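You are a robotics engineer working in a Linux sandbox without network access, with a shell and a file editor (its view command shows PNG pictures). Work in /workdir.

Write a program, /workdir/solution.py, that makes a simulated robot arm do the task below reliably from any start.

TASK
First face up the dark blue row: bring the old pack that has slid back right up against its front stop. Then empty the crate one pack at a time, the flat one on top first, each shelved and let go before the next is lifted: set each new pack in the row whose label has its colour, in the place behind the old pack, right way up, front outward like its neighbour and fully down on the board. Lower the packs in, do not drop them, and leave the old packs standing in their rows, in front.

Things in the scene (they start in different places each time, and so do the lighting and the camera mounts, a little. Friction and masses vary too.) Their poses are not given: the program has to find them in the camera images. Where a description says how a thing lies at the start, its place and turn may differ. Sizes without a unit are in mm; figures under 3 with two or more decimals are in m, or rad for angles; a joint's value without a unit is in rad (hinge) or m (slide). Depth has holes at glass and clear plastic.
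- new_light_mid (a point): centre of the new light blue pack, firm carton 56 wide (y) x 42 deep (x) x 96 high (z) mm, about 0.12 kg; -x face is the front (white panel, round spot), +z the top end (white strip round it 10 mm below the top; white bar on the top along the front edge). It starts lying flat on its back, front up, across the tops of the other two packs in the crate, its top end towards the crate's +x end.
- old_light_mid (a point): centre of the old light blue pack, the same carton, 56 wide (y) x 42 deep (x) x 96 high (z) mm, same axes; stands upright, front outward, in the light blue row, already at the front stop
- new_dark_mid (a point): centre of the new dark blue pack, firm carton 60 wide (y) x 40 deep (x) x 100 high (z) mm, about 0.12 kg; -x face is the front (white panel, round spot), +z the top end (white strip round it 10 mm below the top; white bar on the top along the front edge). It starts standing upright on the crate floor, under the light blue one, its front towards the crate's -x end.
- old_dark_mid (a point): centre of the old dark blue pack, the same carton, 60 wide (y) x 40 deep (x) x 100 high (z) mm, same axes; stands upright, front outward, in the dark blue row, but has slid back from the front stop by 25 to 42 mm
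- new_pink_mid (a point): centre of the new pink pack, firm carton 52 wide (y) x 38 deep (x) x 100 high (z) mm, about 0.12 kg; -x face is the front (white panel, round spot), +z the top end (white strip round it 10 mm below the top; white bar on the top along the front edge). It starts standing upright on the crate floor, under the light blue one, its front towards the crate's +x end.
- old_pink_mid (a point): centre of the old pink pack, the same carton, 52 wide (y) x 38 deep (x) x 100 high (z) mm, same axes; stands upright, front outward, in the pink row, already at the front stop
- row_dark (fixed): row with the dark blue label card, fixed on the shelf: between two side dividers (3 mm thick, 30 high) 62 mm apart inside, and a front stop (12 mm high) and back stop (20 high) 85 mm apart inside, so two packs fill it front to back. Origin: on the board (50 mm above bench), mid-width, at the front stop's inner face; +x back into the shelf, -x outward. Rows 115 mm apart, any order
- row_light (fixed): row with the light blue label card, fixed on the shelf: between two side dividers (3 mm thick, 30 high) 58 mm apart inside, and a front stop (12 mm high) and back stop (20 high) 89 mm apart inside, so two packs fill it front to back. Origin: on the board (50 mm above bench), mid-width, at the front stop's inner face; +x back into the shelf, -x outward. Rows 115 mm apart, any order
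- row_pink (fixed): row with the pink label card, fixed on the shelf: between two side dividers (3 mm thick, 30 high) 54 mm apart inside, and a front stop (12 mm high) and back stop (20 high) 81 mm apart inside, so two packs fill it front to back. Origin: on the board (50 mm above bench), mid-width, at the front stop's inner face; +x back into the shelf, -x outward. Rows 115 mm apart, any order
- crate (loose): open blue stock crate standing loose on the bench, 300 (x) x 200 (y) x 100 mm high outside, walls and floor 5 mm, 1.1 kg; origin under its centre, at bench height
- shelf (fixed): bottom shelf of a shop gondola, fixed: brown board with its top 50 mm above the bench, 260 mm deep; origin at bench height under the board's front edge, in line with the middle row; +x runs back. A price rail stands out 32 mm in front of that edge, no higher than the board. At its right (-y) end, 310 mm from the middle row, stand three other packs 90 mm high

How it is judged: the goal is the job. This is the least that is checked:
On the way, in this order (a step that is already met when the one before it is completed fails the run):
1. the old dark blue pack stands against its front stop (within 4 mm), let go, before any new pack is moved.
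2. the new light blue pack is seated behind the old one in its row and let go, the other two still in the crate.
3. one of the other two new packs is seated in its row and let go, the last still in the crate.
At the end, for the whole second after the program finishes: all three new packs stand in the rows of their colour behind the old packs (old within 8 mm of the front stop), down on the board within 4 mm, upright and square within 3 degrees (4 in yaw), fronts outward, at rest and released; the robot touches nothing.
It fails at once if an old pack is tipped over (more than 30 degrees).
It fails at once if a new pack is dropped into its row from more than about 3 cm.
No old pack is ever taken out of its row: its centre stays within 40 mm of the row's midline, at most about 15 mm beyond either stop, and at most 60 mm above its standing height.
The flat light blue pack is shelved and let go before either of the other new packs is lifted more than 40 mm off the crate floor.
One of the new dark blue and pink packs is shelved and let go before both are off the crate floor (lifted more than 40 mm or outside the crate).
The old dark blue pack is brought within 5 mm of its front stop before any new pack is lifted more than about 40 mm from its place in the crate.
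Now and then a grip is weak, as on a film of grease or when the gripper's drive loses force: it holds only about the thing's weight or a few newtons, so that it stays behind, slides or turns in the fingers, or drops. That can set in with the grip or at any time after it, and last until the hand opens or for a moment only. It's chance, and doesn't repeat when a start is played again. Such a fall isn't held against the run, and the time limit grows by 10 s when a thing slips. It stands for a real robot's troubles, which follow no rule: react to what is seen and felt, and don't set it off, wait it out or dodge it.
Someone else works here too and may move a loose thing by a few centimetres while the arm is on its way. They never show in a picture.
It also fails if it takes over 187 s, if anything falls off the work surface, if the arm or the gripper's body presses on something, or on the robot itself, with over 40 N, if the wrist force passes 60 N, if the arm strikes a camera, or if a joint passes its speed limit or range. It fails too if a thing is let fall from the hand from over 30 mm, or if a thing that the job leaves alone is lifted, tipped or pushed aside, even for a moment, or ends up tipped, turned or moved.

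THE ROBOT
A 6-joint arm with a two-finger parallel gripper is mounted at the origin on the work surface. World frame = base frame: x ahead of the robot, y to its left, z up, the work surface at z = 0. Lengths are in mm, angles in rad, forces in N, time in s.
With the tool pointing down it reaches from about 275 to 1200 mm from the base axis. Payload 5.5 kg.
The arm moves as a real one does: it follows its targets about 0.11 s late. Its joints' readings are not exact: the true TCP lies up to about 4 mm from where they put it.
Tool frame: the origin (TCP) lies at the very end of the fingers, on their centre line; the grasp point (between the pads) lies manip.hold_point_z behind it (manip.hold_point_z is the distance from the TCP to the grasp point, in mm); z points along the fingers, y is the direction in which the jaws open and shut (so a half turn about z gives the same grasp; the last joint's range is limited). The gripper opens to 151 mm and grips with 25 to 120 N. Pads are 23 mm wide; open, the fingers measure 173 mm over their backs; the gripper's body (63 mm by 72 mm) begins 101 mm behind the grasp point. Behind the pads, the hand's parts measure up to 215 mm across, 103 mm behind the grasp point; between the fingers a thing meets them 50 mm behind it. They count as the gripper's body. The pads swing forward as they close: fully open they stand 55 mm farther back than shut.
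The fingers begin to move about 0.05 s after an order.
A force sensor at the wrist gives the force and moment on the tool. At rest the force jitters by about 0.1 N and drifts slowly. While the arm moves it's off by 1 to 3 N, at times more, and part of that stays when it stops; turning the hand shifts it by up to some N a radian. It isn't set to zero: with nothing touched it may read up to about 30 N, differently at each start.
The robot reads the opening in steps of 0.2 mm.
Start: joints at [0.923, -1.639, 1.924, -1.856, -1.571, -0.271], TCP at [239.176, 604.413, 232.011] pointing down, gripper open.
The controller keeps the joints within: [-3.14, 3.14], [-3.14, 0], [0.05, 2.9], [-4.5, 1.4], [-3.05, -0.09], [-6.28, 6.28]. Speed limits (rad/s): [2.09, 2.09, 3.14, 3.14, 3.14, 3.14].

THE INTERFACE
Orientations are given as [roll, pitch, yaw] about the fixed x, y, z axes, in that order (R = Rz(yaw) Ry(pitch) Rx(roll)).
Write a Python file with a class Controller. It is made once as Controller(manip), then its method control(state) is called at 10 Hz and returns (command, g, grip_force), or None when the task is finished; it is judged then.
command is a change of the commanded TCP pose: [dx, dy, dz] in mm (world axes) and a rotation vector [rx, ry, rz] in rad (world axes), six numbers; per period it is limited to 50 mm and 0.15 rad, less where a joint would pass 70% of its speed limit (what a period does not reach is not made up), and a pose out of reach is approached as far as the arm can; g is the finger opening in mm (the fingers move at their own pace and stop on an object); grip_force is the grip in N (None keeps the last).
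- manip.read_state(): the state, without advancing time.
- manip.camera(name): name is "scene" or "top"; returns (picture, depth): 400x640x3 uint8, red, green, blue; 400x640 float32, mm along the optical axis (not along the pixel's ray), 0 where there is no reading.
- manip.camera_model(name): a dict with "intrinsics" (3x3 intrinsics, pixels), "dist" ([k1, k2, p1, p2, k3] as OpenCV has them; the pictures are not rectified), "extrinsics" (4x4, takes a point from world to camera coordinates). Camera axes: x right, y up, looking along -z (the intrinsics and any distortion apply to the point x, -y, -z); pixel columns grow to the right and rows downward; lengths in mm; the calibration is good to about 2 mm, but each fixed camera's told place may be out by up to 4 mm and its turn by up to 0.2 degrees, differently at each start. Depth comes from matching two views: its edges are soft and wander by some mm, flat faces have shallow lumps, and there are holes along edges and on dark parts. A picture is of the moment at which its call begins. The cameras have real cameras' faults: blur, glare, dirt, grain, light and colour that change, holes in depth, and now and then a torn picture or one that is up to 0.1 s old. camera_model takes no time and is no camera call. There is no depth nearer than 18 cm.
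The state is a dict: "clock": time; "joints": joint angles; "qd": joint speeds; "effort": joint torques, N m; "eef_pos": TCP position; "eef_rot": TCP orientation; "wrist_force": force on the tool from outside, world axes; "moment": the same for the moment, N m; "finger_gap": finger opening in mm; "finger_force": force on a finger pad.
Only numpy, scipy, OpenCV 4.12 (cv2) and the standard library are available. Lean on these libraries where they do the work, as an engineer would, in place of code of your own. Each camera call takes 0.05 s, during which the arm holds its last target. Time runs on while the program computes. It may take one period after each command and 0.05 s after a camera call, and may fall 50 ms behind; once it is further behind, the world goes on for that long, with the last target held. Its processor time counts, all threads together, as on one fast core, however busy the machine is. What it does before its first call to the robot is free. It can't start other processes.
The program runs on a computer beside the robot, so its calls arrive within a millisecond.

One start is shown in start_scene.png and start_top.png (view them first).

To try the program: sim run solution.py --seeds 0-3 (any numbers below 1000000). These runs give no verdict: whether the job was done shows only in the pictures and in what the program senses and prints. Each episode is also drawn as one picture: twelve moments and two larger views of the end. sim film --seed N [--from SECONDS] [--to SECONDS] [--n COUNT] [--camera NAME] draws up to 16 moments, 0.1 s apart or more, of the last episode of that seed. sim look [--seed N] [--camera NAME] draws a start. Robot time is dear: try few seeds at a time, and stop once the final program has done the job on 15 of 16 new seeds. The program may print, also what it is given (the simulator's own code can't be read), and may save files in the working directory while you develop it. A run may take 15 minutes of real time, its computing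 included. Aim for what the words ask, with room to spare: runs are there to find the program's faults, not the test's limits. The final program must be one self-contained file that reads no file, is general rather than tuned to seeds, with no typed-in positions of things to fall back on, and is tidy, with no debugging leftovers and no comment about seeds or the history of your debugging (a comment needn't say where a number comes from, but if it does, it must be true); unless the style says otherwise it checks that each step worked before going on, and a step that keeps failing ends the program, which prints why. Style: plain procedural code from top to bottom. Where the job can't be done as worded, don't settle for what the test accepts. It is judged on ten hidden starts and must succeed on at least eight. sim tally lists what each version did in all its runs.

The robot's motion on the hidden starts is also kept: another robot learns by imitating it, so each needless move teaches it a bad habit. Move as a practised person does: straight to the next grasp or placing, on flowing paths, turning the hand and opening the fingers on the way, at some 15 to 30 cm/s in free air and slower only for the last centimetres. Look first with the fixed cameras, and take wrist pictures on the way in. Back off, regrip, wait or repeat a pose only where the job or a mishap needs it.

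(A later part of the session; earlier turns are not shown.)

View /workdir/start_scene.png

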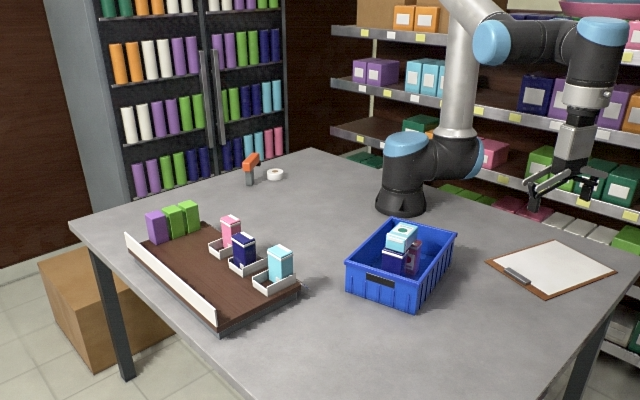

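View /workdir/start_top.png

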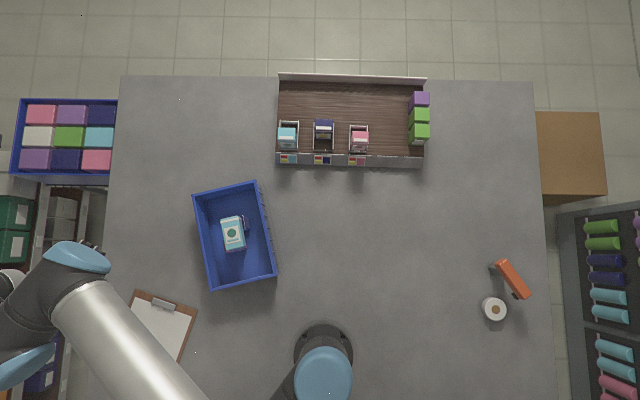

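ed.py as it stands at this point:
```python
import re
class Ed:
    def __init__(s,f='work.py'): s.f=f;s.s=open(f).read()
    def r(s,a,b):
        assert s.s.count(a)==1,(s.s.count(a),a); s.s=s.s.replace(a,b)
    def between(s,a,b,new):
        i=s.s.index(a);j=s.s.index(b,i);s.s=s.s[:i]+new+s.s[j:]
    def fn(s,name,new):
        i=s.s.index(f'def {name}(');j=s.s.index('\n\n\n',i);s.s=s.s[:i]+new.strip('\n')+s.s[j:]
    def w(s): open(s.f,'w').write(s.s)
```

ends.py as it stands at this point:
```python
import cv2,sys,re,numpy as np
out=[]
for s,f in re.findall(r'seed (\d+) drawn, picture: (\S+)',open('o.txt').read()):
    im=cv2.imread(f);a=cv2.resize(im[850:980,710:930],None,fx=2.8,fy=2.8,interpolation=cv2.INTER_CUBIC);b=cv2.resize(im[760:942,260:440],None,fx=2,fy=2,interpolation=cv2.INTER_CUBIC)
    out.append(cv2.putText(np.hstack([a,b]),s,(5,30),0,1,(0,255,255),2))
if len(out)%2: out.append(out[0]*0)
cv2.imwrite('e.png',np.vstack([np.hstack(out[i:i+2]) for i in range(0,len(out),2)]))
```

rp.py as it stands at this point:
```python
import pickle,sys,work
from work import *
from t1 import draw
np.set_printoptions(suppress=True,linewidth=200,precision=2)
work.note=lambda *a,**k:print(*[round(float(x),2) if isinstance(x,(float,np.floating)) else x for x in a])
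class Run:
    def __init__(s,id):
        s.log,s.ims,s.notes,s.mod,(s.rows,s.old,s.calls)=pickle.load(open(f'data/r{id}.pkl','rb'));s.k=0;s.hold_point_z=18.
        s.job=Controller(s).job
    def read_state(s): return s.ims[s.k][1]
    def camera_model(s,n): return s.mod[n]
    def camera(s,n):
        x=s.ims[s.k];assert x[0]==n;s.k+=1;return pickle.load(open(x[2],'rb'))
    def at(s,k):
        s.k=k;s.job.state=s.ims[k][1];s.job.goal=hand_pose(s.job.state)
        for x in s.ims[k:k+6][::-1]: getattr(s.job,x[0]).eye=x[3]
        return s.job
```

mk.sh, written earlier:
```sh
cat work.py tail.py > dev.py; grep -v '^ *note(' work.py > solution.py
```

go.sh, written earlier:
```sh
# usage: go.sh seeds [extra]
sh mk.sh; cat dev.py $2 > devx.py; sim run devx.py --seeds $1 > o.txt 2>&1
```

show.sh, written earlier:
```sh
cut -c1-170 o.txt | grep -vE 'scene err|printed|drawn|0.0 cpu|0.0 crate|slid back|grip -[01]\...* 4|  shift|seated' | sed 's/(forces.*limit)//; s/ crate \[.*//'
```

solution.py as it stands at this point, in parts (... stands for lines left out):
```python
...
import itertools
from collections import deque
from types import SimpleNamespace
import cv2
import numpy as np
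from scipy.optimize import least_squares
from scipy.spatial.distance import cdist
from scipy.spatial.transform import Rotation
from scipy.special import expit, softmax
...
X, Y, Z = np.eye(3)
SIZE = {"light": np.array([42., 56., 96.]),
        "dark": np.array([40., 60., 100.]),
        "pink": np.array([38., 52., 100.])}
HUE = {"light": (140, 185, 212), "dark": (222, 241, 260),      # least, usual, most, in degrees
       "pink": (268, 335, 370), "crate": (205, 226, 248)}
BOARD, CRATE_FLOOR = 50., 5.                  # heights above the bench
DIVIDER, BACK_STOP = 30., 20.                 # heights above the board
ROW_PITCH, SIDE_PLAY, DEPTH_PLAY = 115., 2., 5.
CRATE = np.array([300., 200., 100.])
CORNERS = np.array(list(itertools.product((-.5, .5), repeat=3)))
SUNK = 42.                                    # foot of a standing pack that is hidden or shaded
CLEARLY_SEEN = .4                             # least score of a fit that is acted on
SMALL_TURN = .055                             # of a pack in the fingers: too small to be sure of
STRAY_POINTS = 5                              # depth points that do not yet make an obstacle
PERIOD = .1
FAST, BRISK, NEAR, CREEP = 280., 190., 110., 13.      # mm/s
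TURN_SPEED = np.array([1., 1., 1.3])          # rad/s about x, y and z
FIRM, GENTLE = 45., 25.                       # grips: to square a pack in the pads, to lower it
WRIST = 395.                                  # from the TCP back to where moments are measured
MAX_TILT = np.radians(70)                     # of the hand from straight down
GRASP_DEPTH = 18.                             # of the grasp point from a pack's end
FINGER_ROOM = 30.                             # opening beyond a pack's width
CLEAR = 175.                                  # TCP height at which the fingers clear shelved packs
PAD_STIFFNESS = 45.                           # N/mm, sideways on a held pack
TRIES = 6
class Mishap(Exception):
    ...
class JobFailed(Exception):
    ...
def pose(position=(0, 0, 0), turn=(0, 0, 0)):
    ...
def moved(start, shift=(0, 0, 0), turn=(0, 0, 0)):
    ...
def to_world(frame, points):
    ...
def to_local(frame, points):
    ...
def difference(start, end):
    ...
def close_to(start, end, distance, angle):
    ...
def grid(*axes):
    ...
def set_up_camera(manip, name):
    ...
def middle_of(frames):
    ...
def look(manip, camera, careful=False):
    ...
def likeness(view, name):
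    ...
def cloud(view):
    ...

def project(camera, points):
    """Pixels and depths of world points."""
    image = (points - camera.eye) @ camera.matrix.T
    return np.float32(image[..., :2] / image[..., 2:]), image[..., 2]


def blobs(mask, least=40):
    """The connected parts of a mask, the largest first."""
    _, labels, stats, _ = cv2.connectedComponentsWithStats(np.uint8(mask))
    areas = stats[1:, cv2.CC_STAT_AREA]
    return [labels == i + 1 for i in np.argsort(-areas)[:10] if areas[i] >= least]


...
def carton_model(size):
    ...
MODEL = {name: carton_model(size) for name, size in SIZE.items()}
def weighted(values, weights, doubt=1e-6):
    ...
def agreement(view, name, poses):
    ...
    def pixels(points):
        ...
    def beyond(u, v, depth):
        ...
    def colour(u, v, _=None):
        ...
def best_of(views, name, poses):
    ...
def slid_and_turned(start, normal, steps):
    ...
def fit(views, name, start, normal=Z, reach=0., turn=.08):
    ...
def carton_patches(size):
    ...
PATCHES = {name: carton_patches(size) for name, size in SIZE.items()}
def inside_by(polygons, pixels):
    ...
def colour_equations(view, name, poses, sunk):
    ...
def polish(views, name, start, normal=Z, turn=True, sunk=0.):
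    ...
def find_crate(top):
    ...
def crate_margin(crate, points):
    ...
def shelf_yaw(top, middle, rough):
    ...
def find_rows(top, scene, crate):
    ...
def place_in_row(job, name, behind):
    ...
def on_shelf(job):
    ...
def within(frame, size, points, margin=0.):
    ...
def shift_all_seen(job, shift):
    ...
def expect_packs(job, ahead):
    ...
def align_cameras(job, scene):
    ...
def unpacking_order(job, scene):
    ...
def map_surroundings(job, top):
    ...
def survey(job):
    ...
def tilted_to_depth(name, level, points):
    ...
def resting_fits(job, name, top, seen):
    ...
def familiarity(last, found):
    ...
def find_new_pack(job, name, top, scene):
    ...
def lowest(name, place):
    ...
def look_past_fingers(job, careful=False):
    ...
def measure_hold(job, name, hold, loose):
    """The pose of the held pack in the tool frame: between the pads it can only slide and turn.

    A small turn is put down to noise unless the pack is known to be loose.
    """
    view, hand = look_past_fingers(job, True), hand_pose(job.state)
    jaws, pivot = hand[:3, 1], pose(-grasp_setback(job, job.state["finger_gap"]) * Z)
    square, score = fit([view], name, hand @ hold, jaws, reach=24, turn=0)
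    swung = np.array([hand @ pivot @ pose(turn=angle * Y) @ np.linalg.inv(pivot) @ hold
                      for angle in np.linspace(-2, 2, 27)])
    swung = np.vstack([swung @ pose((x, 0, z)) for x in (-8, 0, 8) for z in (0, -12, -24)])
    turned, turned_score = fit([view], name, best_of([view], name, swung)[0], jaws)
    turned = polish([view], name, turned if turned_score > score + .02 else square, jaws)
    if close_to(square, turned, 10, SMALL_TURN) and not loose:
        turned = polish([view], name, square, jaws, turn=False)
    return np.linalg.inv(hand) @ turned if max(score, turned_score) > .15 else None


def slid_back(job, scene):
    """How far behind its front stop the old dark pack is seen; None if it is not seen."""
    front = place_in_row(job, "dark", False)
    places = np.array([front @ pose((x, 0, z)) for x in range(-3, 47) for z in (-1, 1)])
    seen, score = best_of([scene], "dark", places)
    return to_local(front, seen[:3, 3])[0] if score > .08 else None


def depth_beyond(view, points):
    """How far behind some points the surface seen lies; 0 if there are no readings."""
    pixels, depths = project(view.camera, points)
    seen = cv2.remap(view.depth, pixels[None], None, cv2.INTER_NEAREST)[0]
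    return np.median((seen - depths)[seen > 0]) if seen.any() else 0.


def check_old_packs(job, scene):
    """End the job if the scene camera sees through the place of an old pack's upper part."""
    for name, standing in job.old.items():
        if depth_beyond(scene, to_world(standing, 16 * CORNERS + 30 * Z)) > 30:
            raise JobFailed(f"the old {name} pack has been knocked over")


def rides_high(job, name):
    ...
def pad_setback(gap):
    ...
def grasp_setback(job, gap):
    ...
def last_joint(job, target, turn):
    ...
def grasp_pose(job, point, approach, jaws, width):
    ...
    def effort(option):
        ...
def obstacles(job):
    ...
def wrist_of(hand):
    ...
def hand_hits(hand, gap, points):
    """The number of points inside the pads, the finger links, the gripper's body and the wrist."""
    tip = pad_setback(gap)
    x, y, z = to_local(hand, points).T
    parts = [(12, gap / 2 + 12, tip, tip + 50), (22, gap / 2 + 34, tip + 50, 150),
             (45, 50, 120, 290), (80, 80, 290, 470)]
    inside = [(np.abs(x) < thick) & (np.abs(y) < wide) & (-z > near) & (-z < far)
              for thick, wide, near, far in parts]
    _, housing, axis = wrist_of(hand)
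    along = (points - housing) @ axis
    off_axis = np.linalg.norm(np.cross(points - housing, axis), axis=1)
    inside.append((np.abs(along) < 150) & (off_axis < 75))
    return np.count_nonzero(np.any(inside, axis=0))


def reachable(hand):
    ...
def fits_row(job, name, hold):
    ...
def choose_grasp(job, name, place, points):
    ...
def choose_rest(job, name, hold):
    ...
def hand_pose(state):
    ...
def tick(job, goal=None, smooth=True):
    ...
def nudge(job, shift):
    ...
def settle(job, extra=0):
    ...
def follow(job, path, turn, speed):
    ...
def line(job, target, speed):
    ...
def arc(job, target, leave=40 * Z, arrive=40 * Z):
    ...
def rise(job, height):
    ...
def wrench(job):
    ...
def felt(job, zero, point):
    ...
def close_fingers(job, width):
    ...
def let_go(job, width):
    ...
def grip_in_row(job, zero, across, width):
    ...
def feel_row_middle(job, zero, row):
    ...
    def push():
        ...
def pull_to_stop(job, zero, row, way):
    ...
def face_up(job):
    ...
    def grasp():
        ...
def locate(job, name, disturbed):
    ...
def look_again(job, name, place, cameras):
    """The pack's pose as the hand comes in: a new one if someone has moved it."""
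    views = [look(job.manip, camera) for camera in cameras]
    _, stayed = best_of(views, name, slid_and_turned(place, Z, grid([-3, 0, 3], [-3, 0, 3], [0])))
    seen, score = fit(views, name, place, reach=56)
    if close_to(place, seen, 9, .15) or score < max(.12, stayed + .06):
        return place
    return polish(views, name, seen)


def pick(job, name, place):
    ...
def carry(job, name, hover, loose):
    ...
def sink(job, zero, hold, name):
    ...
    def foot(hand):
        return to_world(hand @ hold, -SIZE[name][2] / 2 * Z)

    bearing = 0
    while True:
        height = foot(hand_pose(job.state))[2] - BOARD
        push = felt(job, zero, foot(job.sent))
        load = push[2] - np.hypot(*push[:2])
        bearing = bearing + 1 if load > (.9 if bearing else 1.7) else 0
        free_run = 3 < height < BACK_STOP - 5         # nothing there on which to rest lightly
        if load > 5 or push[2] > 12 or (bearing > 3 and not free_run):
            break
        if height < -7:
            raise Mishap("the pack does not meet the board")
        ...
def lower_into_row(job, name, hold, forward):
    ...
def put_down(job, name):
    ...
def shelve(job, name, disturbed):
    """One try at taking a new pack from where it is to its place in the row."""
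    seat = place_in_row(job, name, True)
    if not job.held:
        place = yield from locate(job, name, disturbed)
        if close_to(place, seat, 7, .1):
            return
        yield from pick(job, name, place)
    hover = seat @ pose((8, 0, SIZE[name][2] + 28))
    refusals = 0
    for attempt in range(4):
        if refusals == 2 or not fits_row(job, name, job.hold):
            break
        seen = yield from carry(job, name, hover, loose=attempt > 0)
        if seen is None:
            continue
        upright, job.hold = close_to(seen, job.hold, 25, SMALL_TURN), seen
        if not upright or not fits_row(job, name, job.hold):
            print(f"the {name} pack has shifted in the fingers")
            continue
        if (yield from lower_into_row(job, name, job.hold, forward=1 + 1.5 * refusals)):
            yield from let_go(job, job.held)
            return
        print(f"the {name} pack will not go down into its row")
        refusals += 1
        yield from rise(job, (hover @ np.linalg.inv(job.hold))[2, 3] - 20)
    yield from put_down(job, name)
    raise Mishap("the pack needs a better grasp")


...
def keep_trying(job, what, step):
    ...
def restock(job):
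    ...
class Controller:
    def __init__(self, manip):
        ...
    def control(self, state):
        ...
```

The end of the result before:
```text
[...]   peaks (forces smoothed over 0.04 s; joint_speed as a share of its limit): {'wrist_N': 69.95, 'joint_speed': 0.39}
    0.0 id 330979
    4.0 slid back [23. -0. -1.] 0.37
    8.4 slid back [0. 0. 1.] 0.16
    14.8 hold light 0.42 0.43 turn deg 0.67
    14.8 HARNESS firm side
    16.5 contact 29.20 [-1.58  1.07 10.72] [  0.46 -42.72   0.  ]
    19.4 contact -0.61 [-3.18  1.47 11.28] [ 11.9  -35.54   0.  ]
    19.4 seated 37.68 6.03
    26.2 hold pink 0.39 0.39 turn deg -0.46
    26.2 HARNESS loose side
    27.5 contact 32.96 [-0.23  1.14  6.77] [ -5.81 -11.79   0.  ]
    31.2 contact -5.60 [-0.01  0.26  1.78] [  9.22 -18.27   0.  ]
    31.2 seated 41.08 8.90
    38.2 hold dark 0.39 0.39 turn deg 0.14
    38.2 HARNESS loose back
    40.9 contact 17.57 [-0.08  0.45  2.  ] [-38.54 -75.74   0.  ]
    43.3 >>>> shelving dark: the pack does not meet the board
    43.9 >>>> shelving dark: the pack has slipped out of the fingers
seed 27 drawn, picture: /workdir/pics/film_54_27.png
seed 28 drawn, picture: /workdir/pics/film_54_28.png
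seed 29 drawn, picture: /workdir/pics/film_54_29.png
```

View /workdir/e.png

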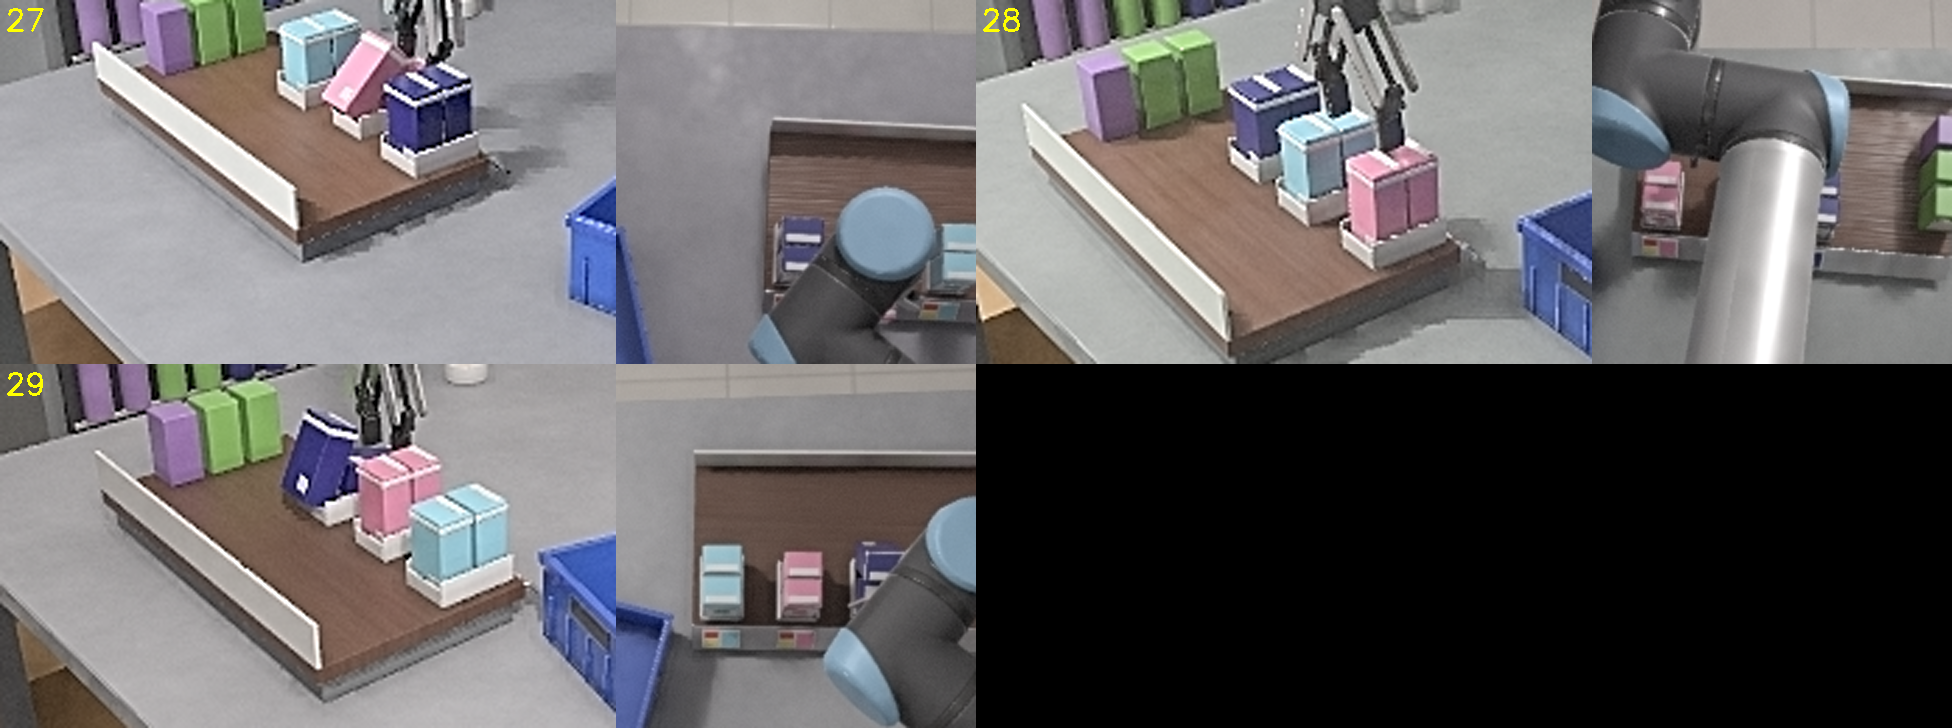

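```bash
cd /workdir; grep -A9 'does not meet' o.txt | cut -c1-200; f=$(sim film --seed 29 --from 43 --to 46.3 --n 16 | sed 's/picture: //'); python3 - $f <<'E'
import cv2,sys,numpy as np
im=cv2.imread(sys.argv[1]);h,w=im.shape[0]//4,im.shape[1]//4
o=[[cv2.resize(im[r*h+int(.3*h):r*h+int(.72*h),c*w+int(.28*w):c*w+int(.55*w)],None,fx=3,fy=3,interpolation=cv2.INTER_CUBIC) for c in range(4)] for r in range(4)]
cv2.imwrite('t.png',np.vstack([np.hstack(x) for x in o]))
E
```

View /workdir/t.png

```text
    43.2 >>>> shelving pink: the pack does not meet the board
    43.8 >>>> shelving pink: the pack has slipped out of the fingers
    44.3 still there -0.17 (array([-14.25,  62.  ,   0.  ]), array([ 0. ,  0. , -0.8]))
    44.3 find pink [0.42 0.42 0.6 ] [0.6  0.53 0.52 0.42] [0.6  0.53 0.52 0.42]
    44.3 lean (array([-22.2 ,  -2.76,   4.65]), array([-0.06,  0.46,  0.  ]))
    44.3 found [ 465.08 -243.05   73.99] [ 0.99 -0.08 -0.08] [0.09 0.21 0.97] 0.72 crate [404.18 211.7 ]
    44.3 cpu 0.26
    45.5 again pink (array([57.  , 46.25,  0.  ]), array([0.  , 0.  , 0.02])) 0.04 0.09
seed 28: ran (54.06 s, 0.11 s of it while the program computed)
  peaks (forces smoothed over 0.04 s; joint_speed as a share of its limit): {'wrist_N': 29.92, 'joint_speed': 0.48}
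--
    43.3 >>>> shelving dark: the pack does not meet the board
    43.9 >>>> shelving dark: the pack has slipped out of the fingers
    44.4 still there -0.10 (array([3.75, 8.75, 0.  ]), array([0.  , 0.  , 0.06]))
    44.4 find dark [0.43 0.37 0.57] [0.57 0.41 0.41 0.38] [0.62 0.44 0.44 0.43]
    44.4 lean (array([-19.64,   4.32,   1.65]), array([ 0.09,  0.4 , -0.  ]))
    44.4 found [ 529.18 -231.55   67.16] [ 1.   -0.04  0.  ] [0. 0. 1.] 0.57 crate [445.13 214.09]
    44.4 cpu 0.25
    45.6 again dark (array([-6.5 , -0.25,  0.  ]), array([ 0.  ,  0.  , -0.12])) 0.11 0.16
seed 27 drawn, picture: /workdir/pics/film_54_27.png
seed 28 drawn, picture: /workdir/pics/film_54_28.png
```

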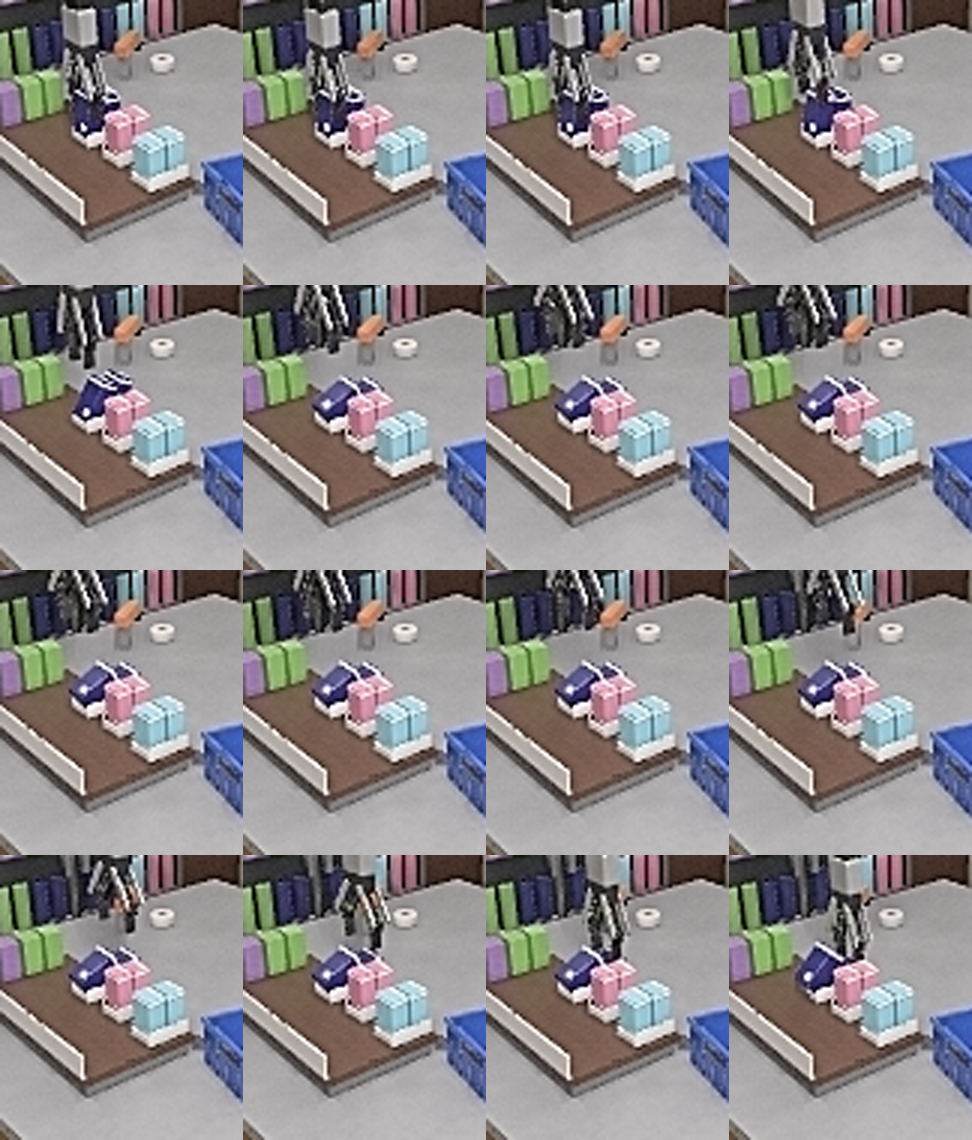

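```bash
cd /workdir; python3 - <<'E'
from ed import *
e=Ed()
e.r('''(bearing > 3 and not free_run):
            break
        if height < -7:
            raise Mishap("the pack does not meet the board")
''','''(bearing > 3 and not free_run):
            break
        if height < -7:                               # it is sliding up the fingers unfelt
            break
''')
e.r("    last_side, sidestep = 0, 1.2\n","    zero, last_side, sidestep = wrench(job), 0, 1.2\n")
e.r("sink(job, wrench(job), hold, name)","sink(job, zero, hold, name)")
e.r("forward=1 + 1.5 * refusals","forward=2 + refusals")
e.r("4 * back + (DIVIDER + 25)","5 * back + (DIVIDER + 25)")
e.r('''        check_old_packs(job, look(job.manip, job.scene))
''','''        check_old_packs(job, look(job.manip, job.scene))
        for name in job.shelved:
            if rides_high(job, name):
                raise JobFailed(f"the new {name} pack is not seen down on the board")
''')
e.w()
E
sh mk.sh; awk 'length>100' solution.py; rm -f data/i* data/r*; sim run solution.py --seeds 200-207 > o.txt 2>&1; sh show.sh; python3 ends.py
```

View /workdir/e.png

```text
seed 200: ran (51.97 s, 0.27 s of it while the program computed)
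  peaks : {'wrist_N': 18.68, 'joint_speed': 0.59}
    the light pack has shifted in the fingers
    shelving light: the pack needs a better grasp
    all three packs are shelved
seed 201: ran (42.29 s, 0.19 s of it while the program computed)
  peaks : {'wrist_N': 21.53, 'joint_speed': 0.37}
    all three packs are shelved
seed 202: ran (43.93 s, 0.17 s of it while the program computed)
  peaks : {'wrist_N': 22.54, 'joint_speed': 0.4}
    facing up: the old dark pack has not come firmly against its stop
    all three packs are shelved
seed 203: ran (115.74 s, 0.69 s of it while the program computed)
  peaks : {'wrist_N': 15.57, 'joint_speed': 0.52}
    shelving dark: the pack needs a better grasp
    the dark pack has been moved
    shelving dark: the fingers have not closed on the pack's sides
    the dark pack has been moved
    shelving dark: the pack needs a better grasp
    shelving dark: the pack needs a better grasp
    shelving dark: the pack needs a better grasp
    the dark pack has been moved
    shelving dark: the pack needs a better grasp
    stopped: shelving dark has failed 6 times
seed 204: ran (41.46 s, 0.16 s of it while the program computed)
  peaks : {'wrist_N': 24.33, 'joint_speed': 0.34}
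    all three packs are shelved
seed 205: ran (46.89 s, 0.14 s of it while the program computed)
  peaks : {'wrist_N': 12.7, 'joint_speed': 0.51}
    facing up: the old dark pack has not come firmly against its stop
    all three packs are shelved
seed 206: ran (54.76 s, 0.21 s of it while the program computed)
  peaks : {'wrist_N': 20.71, 'joint_speed': 0.44}
    the light pack has shifted in the fingers
    the light pack has shifted in the fingers
    the light pack has shifted in the fingers
    the light pack has shifted in the fingers
    shelving light: the pack needs a better grasp
    all three packs are shelved
seed 207: ran (56.06 s, 0.21 s of it while the program computed)
  peaks : {'wrist_N': 20.7, 'joint_speed': 0.49}
    facing up: the old dark pack has not come firmly against its stop
    the light pack has shifted in the fingers
    shelving light: the pack needs a better grasp
    all three packs are shelved
8 run
```

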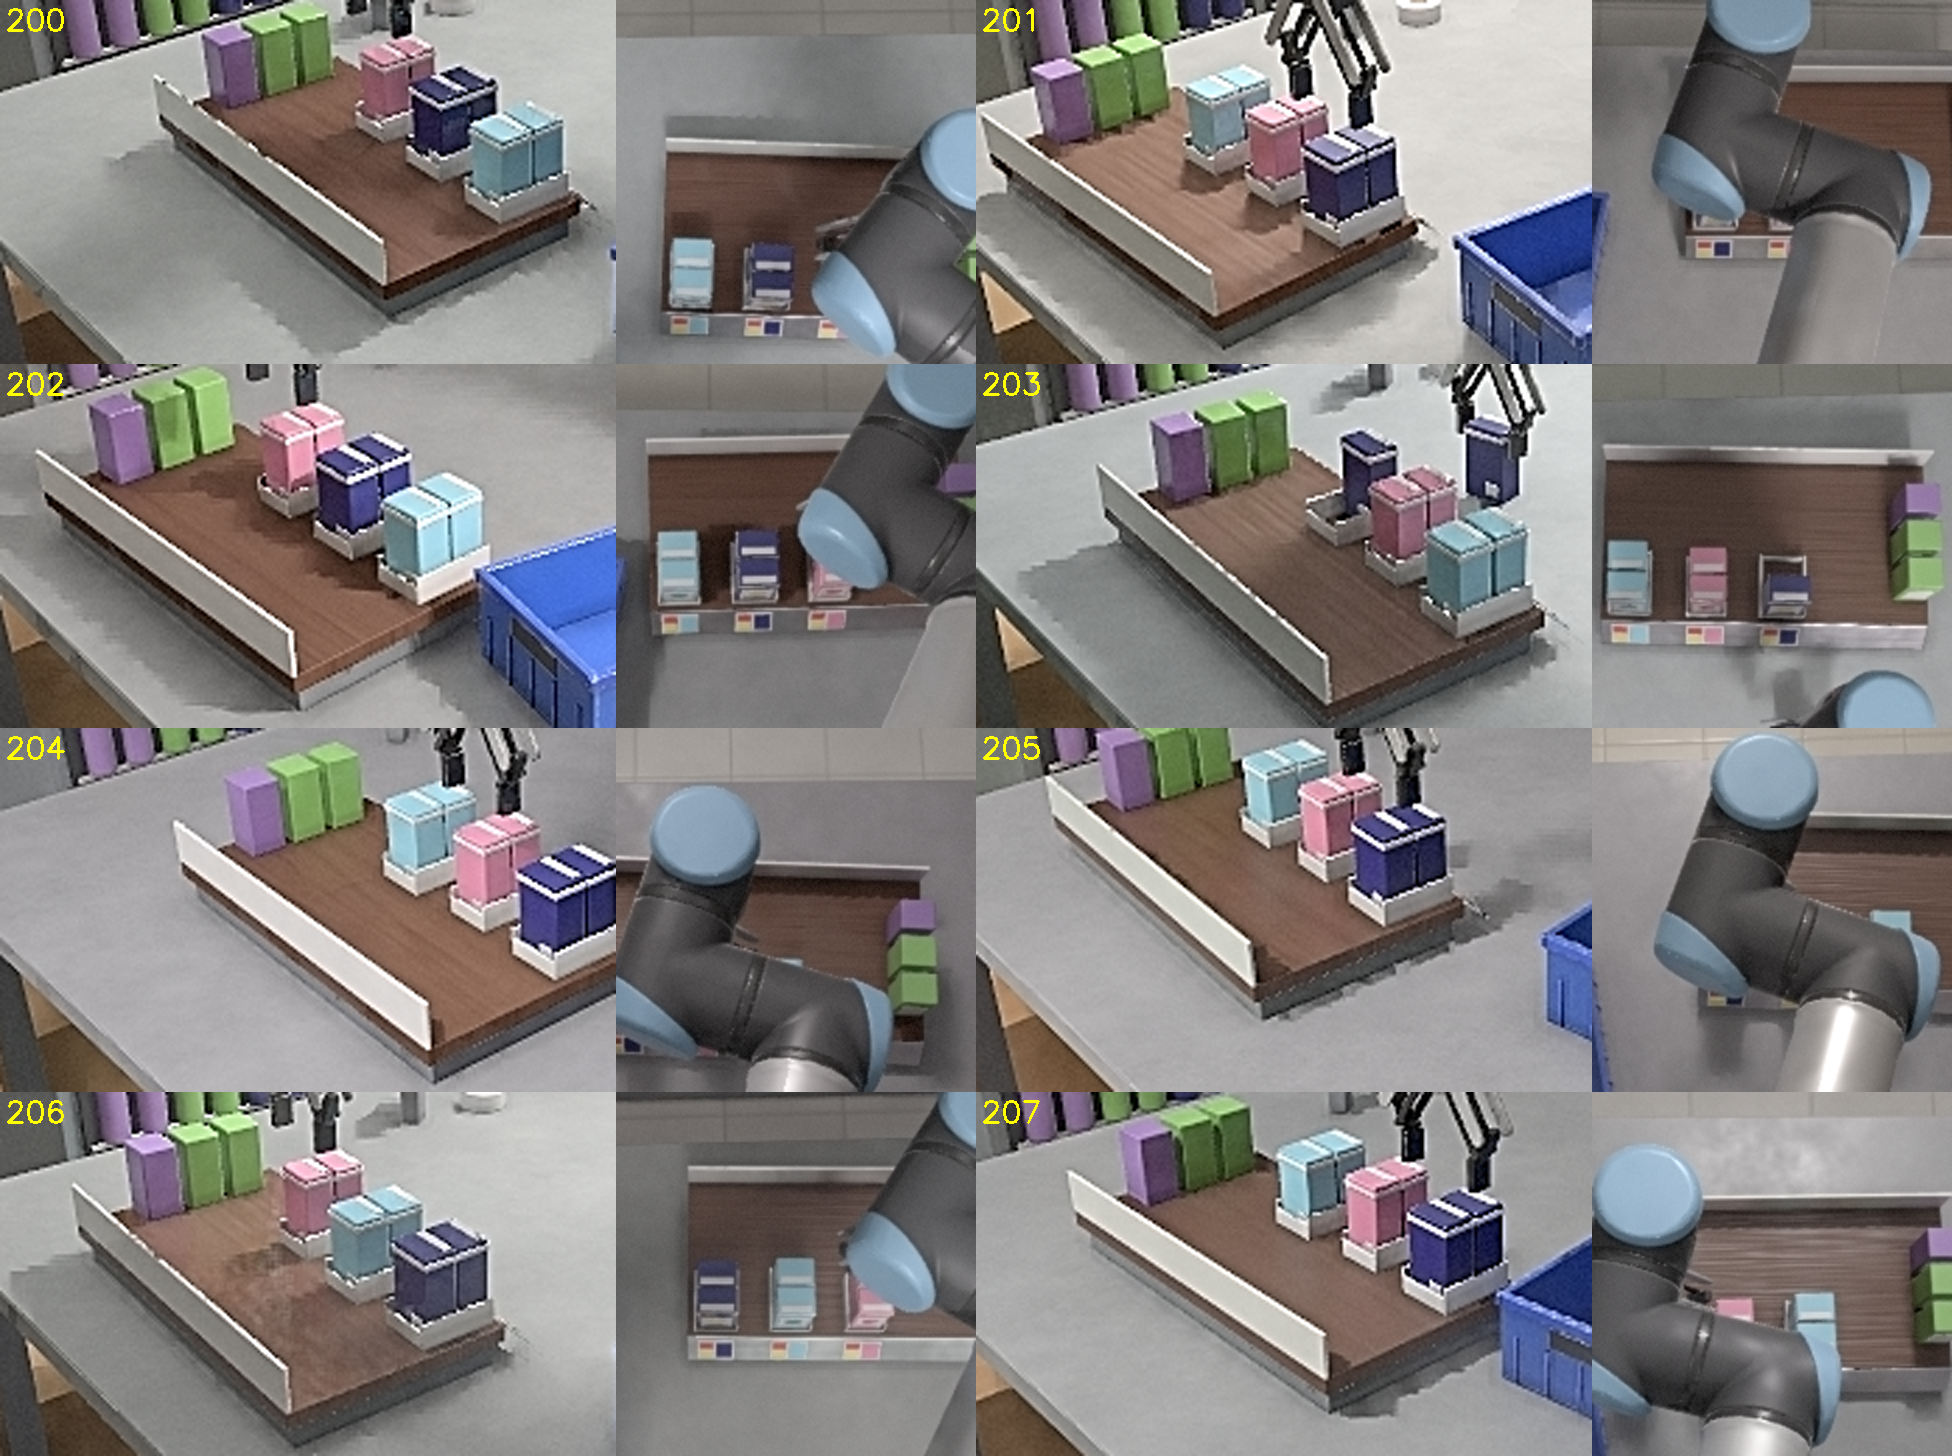

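```bash
cd /workdir; sh go.sh 203,200,206,207;  cut -c1-150 o.txt | grep -E '^seed|id |hold|shift|contact|>>>|RESYNC|Error|again dark|still' | grep -v drawn | awk '/^seed/{n=0} n++<32'; cat > t8.py <<'E'
from rp import *
r=Run(sys.argv[1]);out=[];seen=set()
for c,k,n,h,res in r.calls:
    if n=='dark' and c!='find' and len(out)<8:
        j=r.at(k);v=look_past_fingers(j,True) if c=='hold' else look(r,j.scene);T=hand_pose(j.state)@h if c=='hold' else h
        a=draw(v,n,T,4);u=np.int32(project(j.scene,T[:3,3]+[20,0,-20])[0]);print(c,v.hsv[u[1],u[0]],v.picture[u[1],u[0]])
        v.picture=np.dstack([likeness(v,n),v.depth==0,np.clip((v.depth-project(j.scene,T[:3,3])[1]+60)/120,0,1)]).astype('f')*1.7
        out.append(np.vstack([a,draw(v,n,T,4)]))
cv2.imwrite('t.png',np.hstack(out))
E
python3 t8.py $(grep -A3 '^seed 203:' o.txt | grep -oP 'id \K\d+')
```

View /workdir/t.png

```text
seed 203: ran (112.95 s, 0.7 s of it while the program computed)
    0.0 id 335517
    3.8 slid back [25. -0. -1.] 0.05
    7.8 slid back [ 2. -0.  1.] 0.05
    14.7 hold light 0.21 0.22 turn deg 0.05
    14.7    shift [ 0.84 -0.03 -0.02]
    17.6 contact 15.34 [-1.14  0.19  5.87] [ -8.46 -16.92   0.  ]
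    18.3 contact 14.35 [-0.91  0.18  5.83] [-13.7 -15.1   0. ]
    18.3 >>>> the light pack will not go down into its row
    19.4 hold light 0.21 0.22 turn deg 3.48
    19.4    shift [ 0.27 -0.01  5.36]
    19.4 >>>> the light pack has shifted in the fingers
    20.1 hold light 0.20 0.21 turn deg 0.20
    20.1    shift [-0.52  0.02 -0.95]
    24.0 contact -0.42 [1.24 0.58 5.97] [-26.45   0.96   0.  ]
    31.3 hold pink 0.22 0.22 turn deg 0.04
    31.3    shift [-0.15  0.01 -1.42]
    35.3 contact -1.13 [-1.14  1.5  11.95] [ -4.45 -25.82   0.  ]
    38.2 again dark (array([0.25, 0.  , 0.  ]), array([0.  , 0.  , 0.06])) -0.04 -0.03
    42.9 hold dark 0.07 0.08 turn deg 0.57
    42.9    shift [ 2.1  -0.09 -2.04]
    43.5 hold dark 0.09 0.09 turn deg 0.51
    43.5    shift [ 1.41 -0.06 -1.51]
    44.2 hold dark 0.08 0.08 turn deg 0.54
    44.2    shift [ 1.4  -0.06 -1.52]
    44.8 hold dark 0.09 0.10 turn deg 0.44
    44.8    shift [ 1.49 -0.06 -1.47]
    46.5 hold dark 0.08 0.10 turn deg 3.19
    46.5    shift [ 4.33 -0.    1.4 ]
    49.6 >>>> shelving dark: the pack needs a better grasp
    50.8 still there 0.17 (array([ 5. , -1.5,  0. ]), array([ 0.  ,  0.  , -0.15]))
    54.8 again dark (array([-2.  , -1.25,  0.  ]), array([ 0. ,  0. , -0.2])) 0.05 0.16
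seed 200: ran (51.91 s, 0.21 s of it while the program computed)
    0.0 id 324709
    3.5 slid back [33.  0.  1.] 0.30
    7.9 slid back [-2. -0. -1.] 0.27
    14.0 hold light 0.47 0.48 turn deg 2.59
    14.0    shift [-2.3   0.12  7.33]
    14.0 >>>> the light pack has shifted in the fingers
    15.8 hold light 0.42 0.42 turn deg 0.39
    15.8    shift [-2.84  0.   -3.43]
    19.0 >>>> shelving light: the pack needs a better grasp
    20.2 still there 0.54 (array([1., 0., 0.]), array([ 0. ,  0. , -0.1]))
    24.8 hold light 0.47 0.46 turn deg 0.66
    24.8    shift [ 2.71 -0.14  2.21]
    28.6 contact 2.16 [-4.9   1.23 21.38] [ 7.32 10.66 -0.  ]
    30.8 again dark (array([0.  , 0.25, 0.  ]), array([0.  , 0.  , 0.07])) 0.49 0.51
    34.8 hold dark 0.42 0.43 turn deg 0.86
    34.8    shift [ 1.27 -0.06  0.33]
    38.6 contact 0.51 [-2.71  1.09 16.53] [ 2.28 33.02 -0.  ]
    45.8 hold pink 0.49 0.49 turn deg -1.24
    45.8    shift [-4.73  0.29  1.79]
    49.6 contact 1.95 [-2.25  3.48 16.94] [ -3.65 -25.47   0.  ]
    50.4 >>>> all three packs are shelved
seed 206: ran (42.33 s, 0.13 s of it while the program computed)
    0.0 id 309703
    3.4 slid back [32.  0.  1.] 0.38
    7.6 slid back [-1.  0. -1.] 0.28
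    13.8 hold light 0.38 0.39 turn deg 1.00
    13.8    shift [-2.21  0.06  1.63]
    15.5 contact 29.53 [-3.65  1.29 15.04] [16.13 26.64 -0.  ]
    18.3 contact 0.83 [-2.21  1.83  9.9 ] [ 14.27 -37.87   0.  ]
    21.1 again dark (array([ 0.  , -0.75,  0.  ]), array([ 0.  ,  0.  , -0.05])) 0.56 0.60
    25.0 hold dark 0.46 0.47 turn deg -0.27
    25.0    shift [ 1.53 -0.04  0.48]
    28.8 contact 0.70 [-3.64  0.72 18.  ] [-1.09 16.84  0.  ]
    36.1 hold pink 0.43 0.44 turn deg 0.64
    36.1    shift [-2.34  0.04  1.03]
    40.0 contact 1.25 [-3.53  3.43 16.2 ] [ 14.71 -29.2    0.  ]
    40.8 >>>> all three packs are shelved
seed 207: ran (51.89 s, 0.19 s of it while the program computed)
    0.0 id 329809
    3.1 slid back [28.  0. -1.] 0.58
    7.6 slid back [ 1.  0. -1.] 0.48
    13.7 hold light 0.47 0.48 turn deg -1.53
    13.7    shift [-2.64 -0.04  5.8 ]
    13.7 >>>> the light pack has shifted in the fingers
    15.4 hold light 0.48 0.48 turn deg -0.92
    15.4    shift [0.05 0.05 0.87]
    18.4 >>>> shelving light: the pack needs a better grasp
    19.6 still there 0.36 (array([-2., -3.,  0.]), array([ 0.  ,  0.  , -0.06]))
    24.2 hold light 0.48 0.48 turn deg -0.66
    24.2    shift [-1.82 -0.04 -1.28]
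    28.1 contact -1.03 [-1.13  1.03 11.98] [ -1.43 -11.73   0.  ]
    35.6 hold pink 0.49 0.49 turn deg 0.46
    35.6    shift [-7.91 -0.04 -0.56]
    39.6 contact -0.46 [-2.59  2.01 19.16] [  0.98 -21.21   0.  ]
    42.0 again dark (array([4. , 0.5, 0. ]), array([0.  , 0.  , 0.03])) 0.64 0.65
    45.5 hold dark 0.57 0.60 turn deg 1.13
    45.5    shift [ 1.78  0.03 -2.23]
    49.5 contact -2.11 [-1.81  0.62 14.93] [-10.22  -6.17   0.  ]
    50.4 >>>> all three packs are shelved
again [267.32   0.07   0.89] [0.86 0.83 0.89]
hold [22.22  0.23  0.81] [0.8  0.68 0.61]
hold [22.42  0.24  0.8 ] [0.8  0.68 0.61]
hold [22.8   0.24  0.81] [0.81 0.69 0.61]
hold [23.45  0.24  0.78] [0.78 0.67 0.59]
hold [292.9    0.07   0.67] [0.66 0.63 0.67]
again [269.61   0.13   0.71] [0.66 0.62 0.71]
again [264.4    0.13   0.65] [0.59 0.56 0.65]
```

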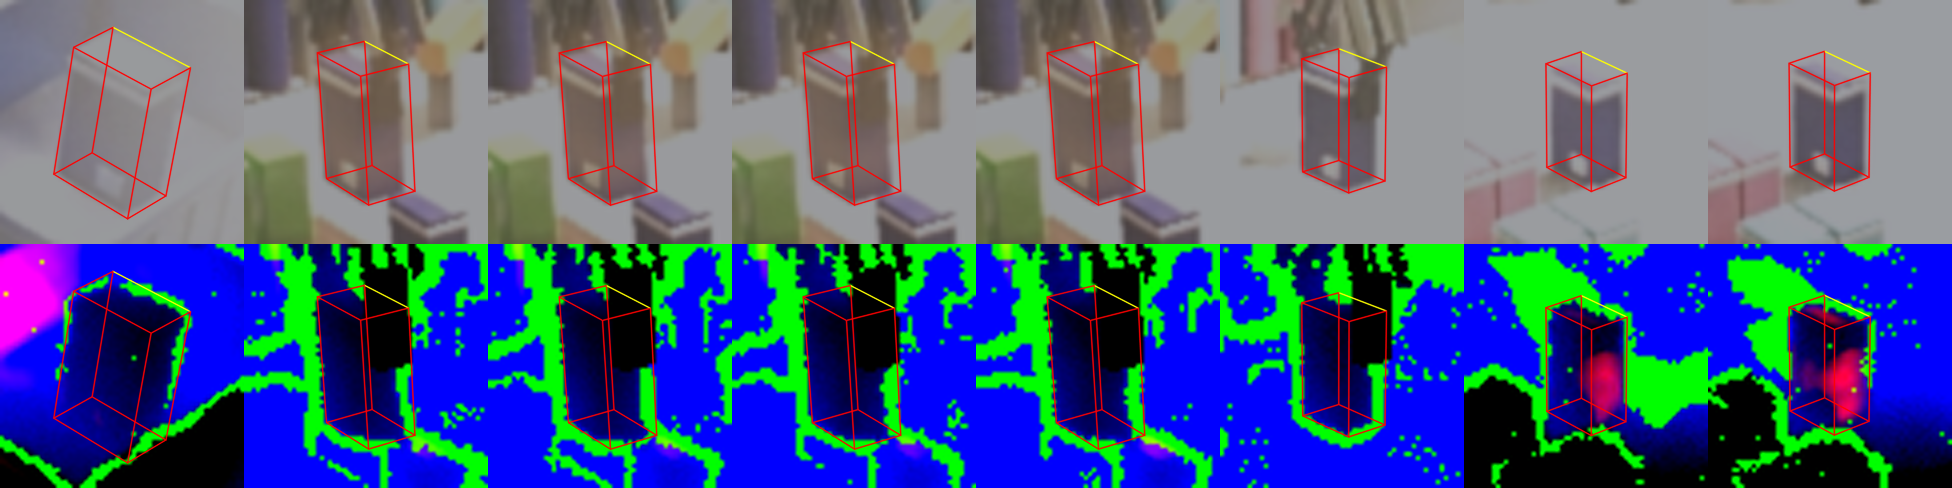

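```bash
cd /workdir; python3 - <<'E'
from ed import *
e=Ed()
e.r("    return np.linalg.inv(hand) @ turned if max(score, turned_score) > .15 else None","    solid = -50 < depth_beyond(view, to_world(turned, CORNERS * [16, 16, 30] - 10 * Z)) < -5\n    return np.linalg.inv(hand) @ turned if solid or max(score, turned_score) > .15 else None")
i=e.s.index('def depth_beyond');j=e.s.index('def check_old_packs');f=e.s[i:j];e.s=e.s[:i]+e.s[j:]
e.r('def blobs(',f+'def blobs(')
e.between("    parts = [(12,","    _, housing, axis","""    parts = [(12, 0, gap / 2 + 12, tip, tip + 68), (22, gap / 2, gap / 2 + 34, tip + 50, 150),
             (22, 0, gap / 2, tip + 68, 150), (45, 0, 50, 120, 290), (80, 0, 80, 290, 470)]
    inside = [(abs(x) < thick) & (abs(y) >= inner) & (abs(y) < outer) & (-z > near) & (-z < far)
              for thick, inner, outer, near, far in parts]
""")
e.r("close_to(place, seen, 9, .15)","close_to(place, seen, 9, .35)")
e.r("    refusals = 0\n","    shifts = refusals = 0\n")
e.r("if refusals == 2 or not","if 2 in (shifts, refusals) or not")
e.r('''has shifted in the fingers")
''','''has shifted in the fingers")
            shifts += 1
''')
e.w()
E
rm -f data/i* data/r*; sh go.sh 203,200; awk 'length>100' solution.py; cut -c1-150 o.txt | grep -E '^seed|hold|contact|seated|>>>|RESYNC|Error|again|still'
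```

```text
seed 203: ran (43.92 s, 0.12 s of it while the program computed)
    11.0 again light (array([ 2.5, -1.5,  0. ]), array([0.  , 0.  , 0.01])) 0.09 0.10
    14.6 hold light 0.19 0.19 turn deg -0.22
    18.7 contact -1.84 [-2.1   0.59 13.53] [-11.79 -19.77   0.  ]
    18.7 seated 39.65 0.84
    21.2 again pink (array([1.25, 0.  , 0.  ]), array([0.  , 0.  , 0.01])) 0.23 0.25
    26.0 hold pink 0.23 0.24 turn deg 0.11
    29.9 contact -1.05 [-1.33  1.58 12.44] [-18.9  -30.42   0.  ]
    29.9 seated 32.22 0.27
    32.9 again dark (array([ 0.5, -0.5,  0. ]), array([0.  , 0.  , 0.05])) -0.04 -0.03
    37.5 hold dark 0.07 0.07 turn deg 0.64
    41.6 contact -1.87 [-4.51  2.57 21.36] [-3.52 16.42  0.  ]
    41.6 seated 30.08 -0.13
    42.4 seated 108.40 6.77
    42.4 seated 97.53 -0.63
    42.4 seated 41.66 -0.80
    42.4 >>>> all three packs are shelved
seed 200: ran (45.66 s, 0.11 s of it while the program computed)
    8.8 >>>> facing up: the old dark pack has not come firmly against its stop
    14.5 again light (array([2.  , 0.25, 0.  ]), array([-0.  , -0.  ,  0.06])) 0.27 0.30
    18.2 hold light 0.46 0.46 turn deg 2.72
    21.9 contact 2.12 [-3.04  0.94 14.74] [ 0.15 23.15 -0.  ]
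    21.9 seated 38.26 5.36
    24.2 again dark (array([0.25, 0.  , 0.  ]), array([0.  , 0.  , 0.04])) 0.53 0.54
    28.1 hold dark 0.42 0.42 turn deg 1.02
    32.3 contact -1.79 [0.58 1.   5.06] [-42.28 -13.79   0.  ]
    32.3 seated 32.09 0.92
    34.9 again pink (array([-0.25, -0.25,  0.  ]), array([0.  , 0.  , 0.11])) 0.47 0.51
    39.6 hold pink 0.49 0.49 turn deg -1.04
    43.3 contact 1.84 [-1.37  2.8  15.32] [-17.11 -11.49   0.  ]
    43.3 seated 36.35 13.56
    44.2 seated 56.78 -1.81
    44.2 seated 30.86 2.68
    44.2 seated 43.07 11.76
    44.2 >>>> all three packs are shelved
seed 200 drawn, picture: /workdir/pics/film_68_200.png
seed 203 drawn, picture: /workdir/pics/film_68_203.png
```

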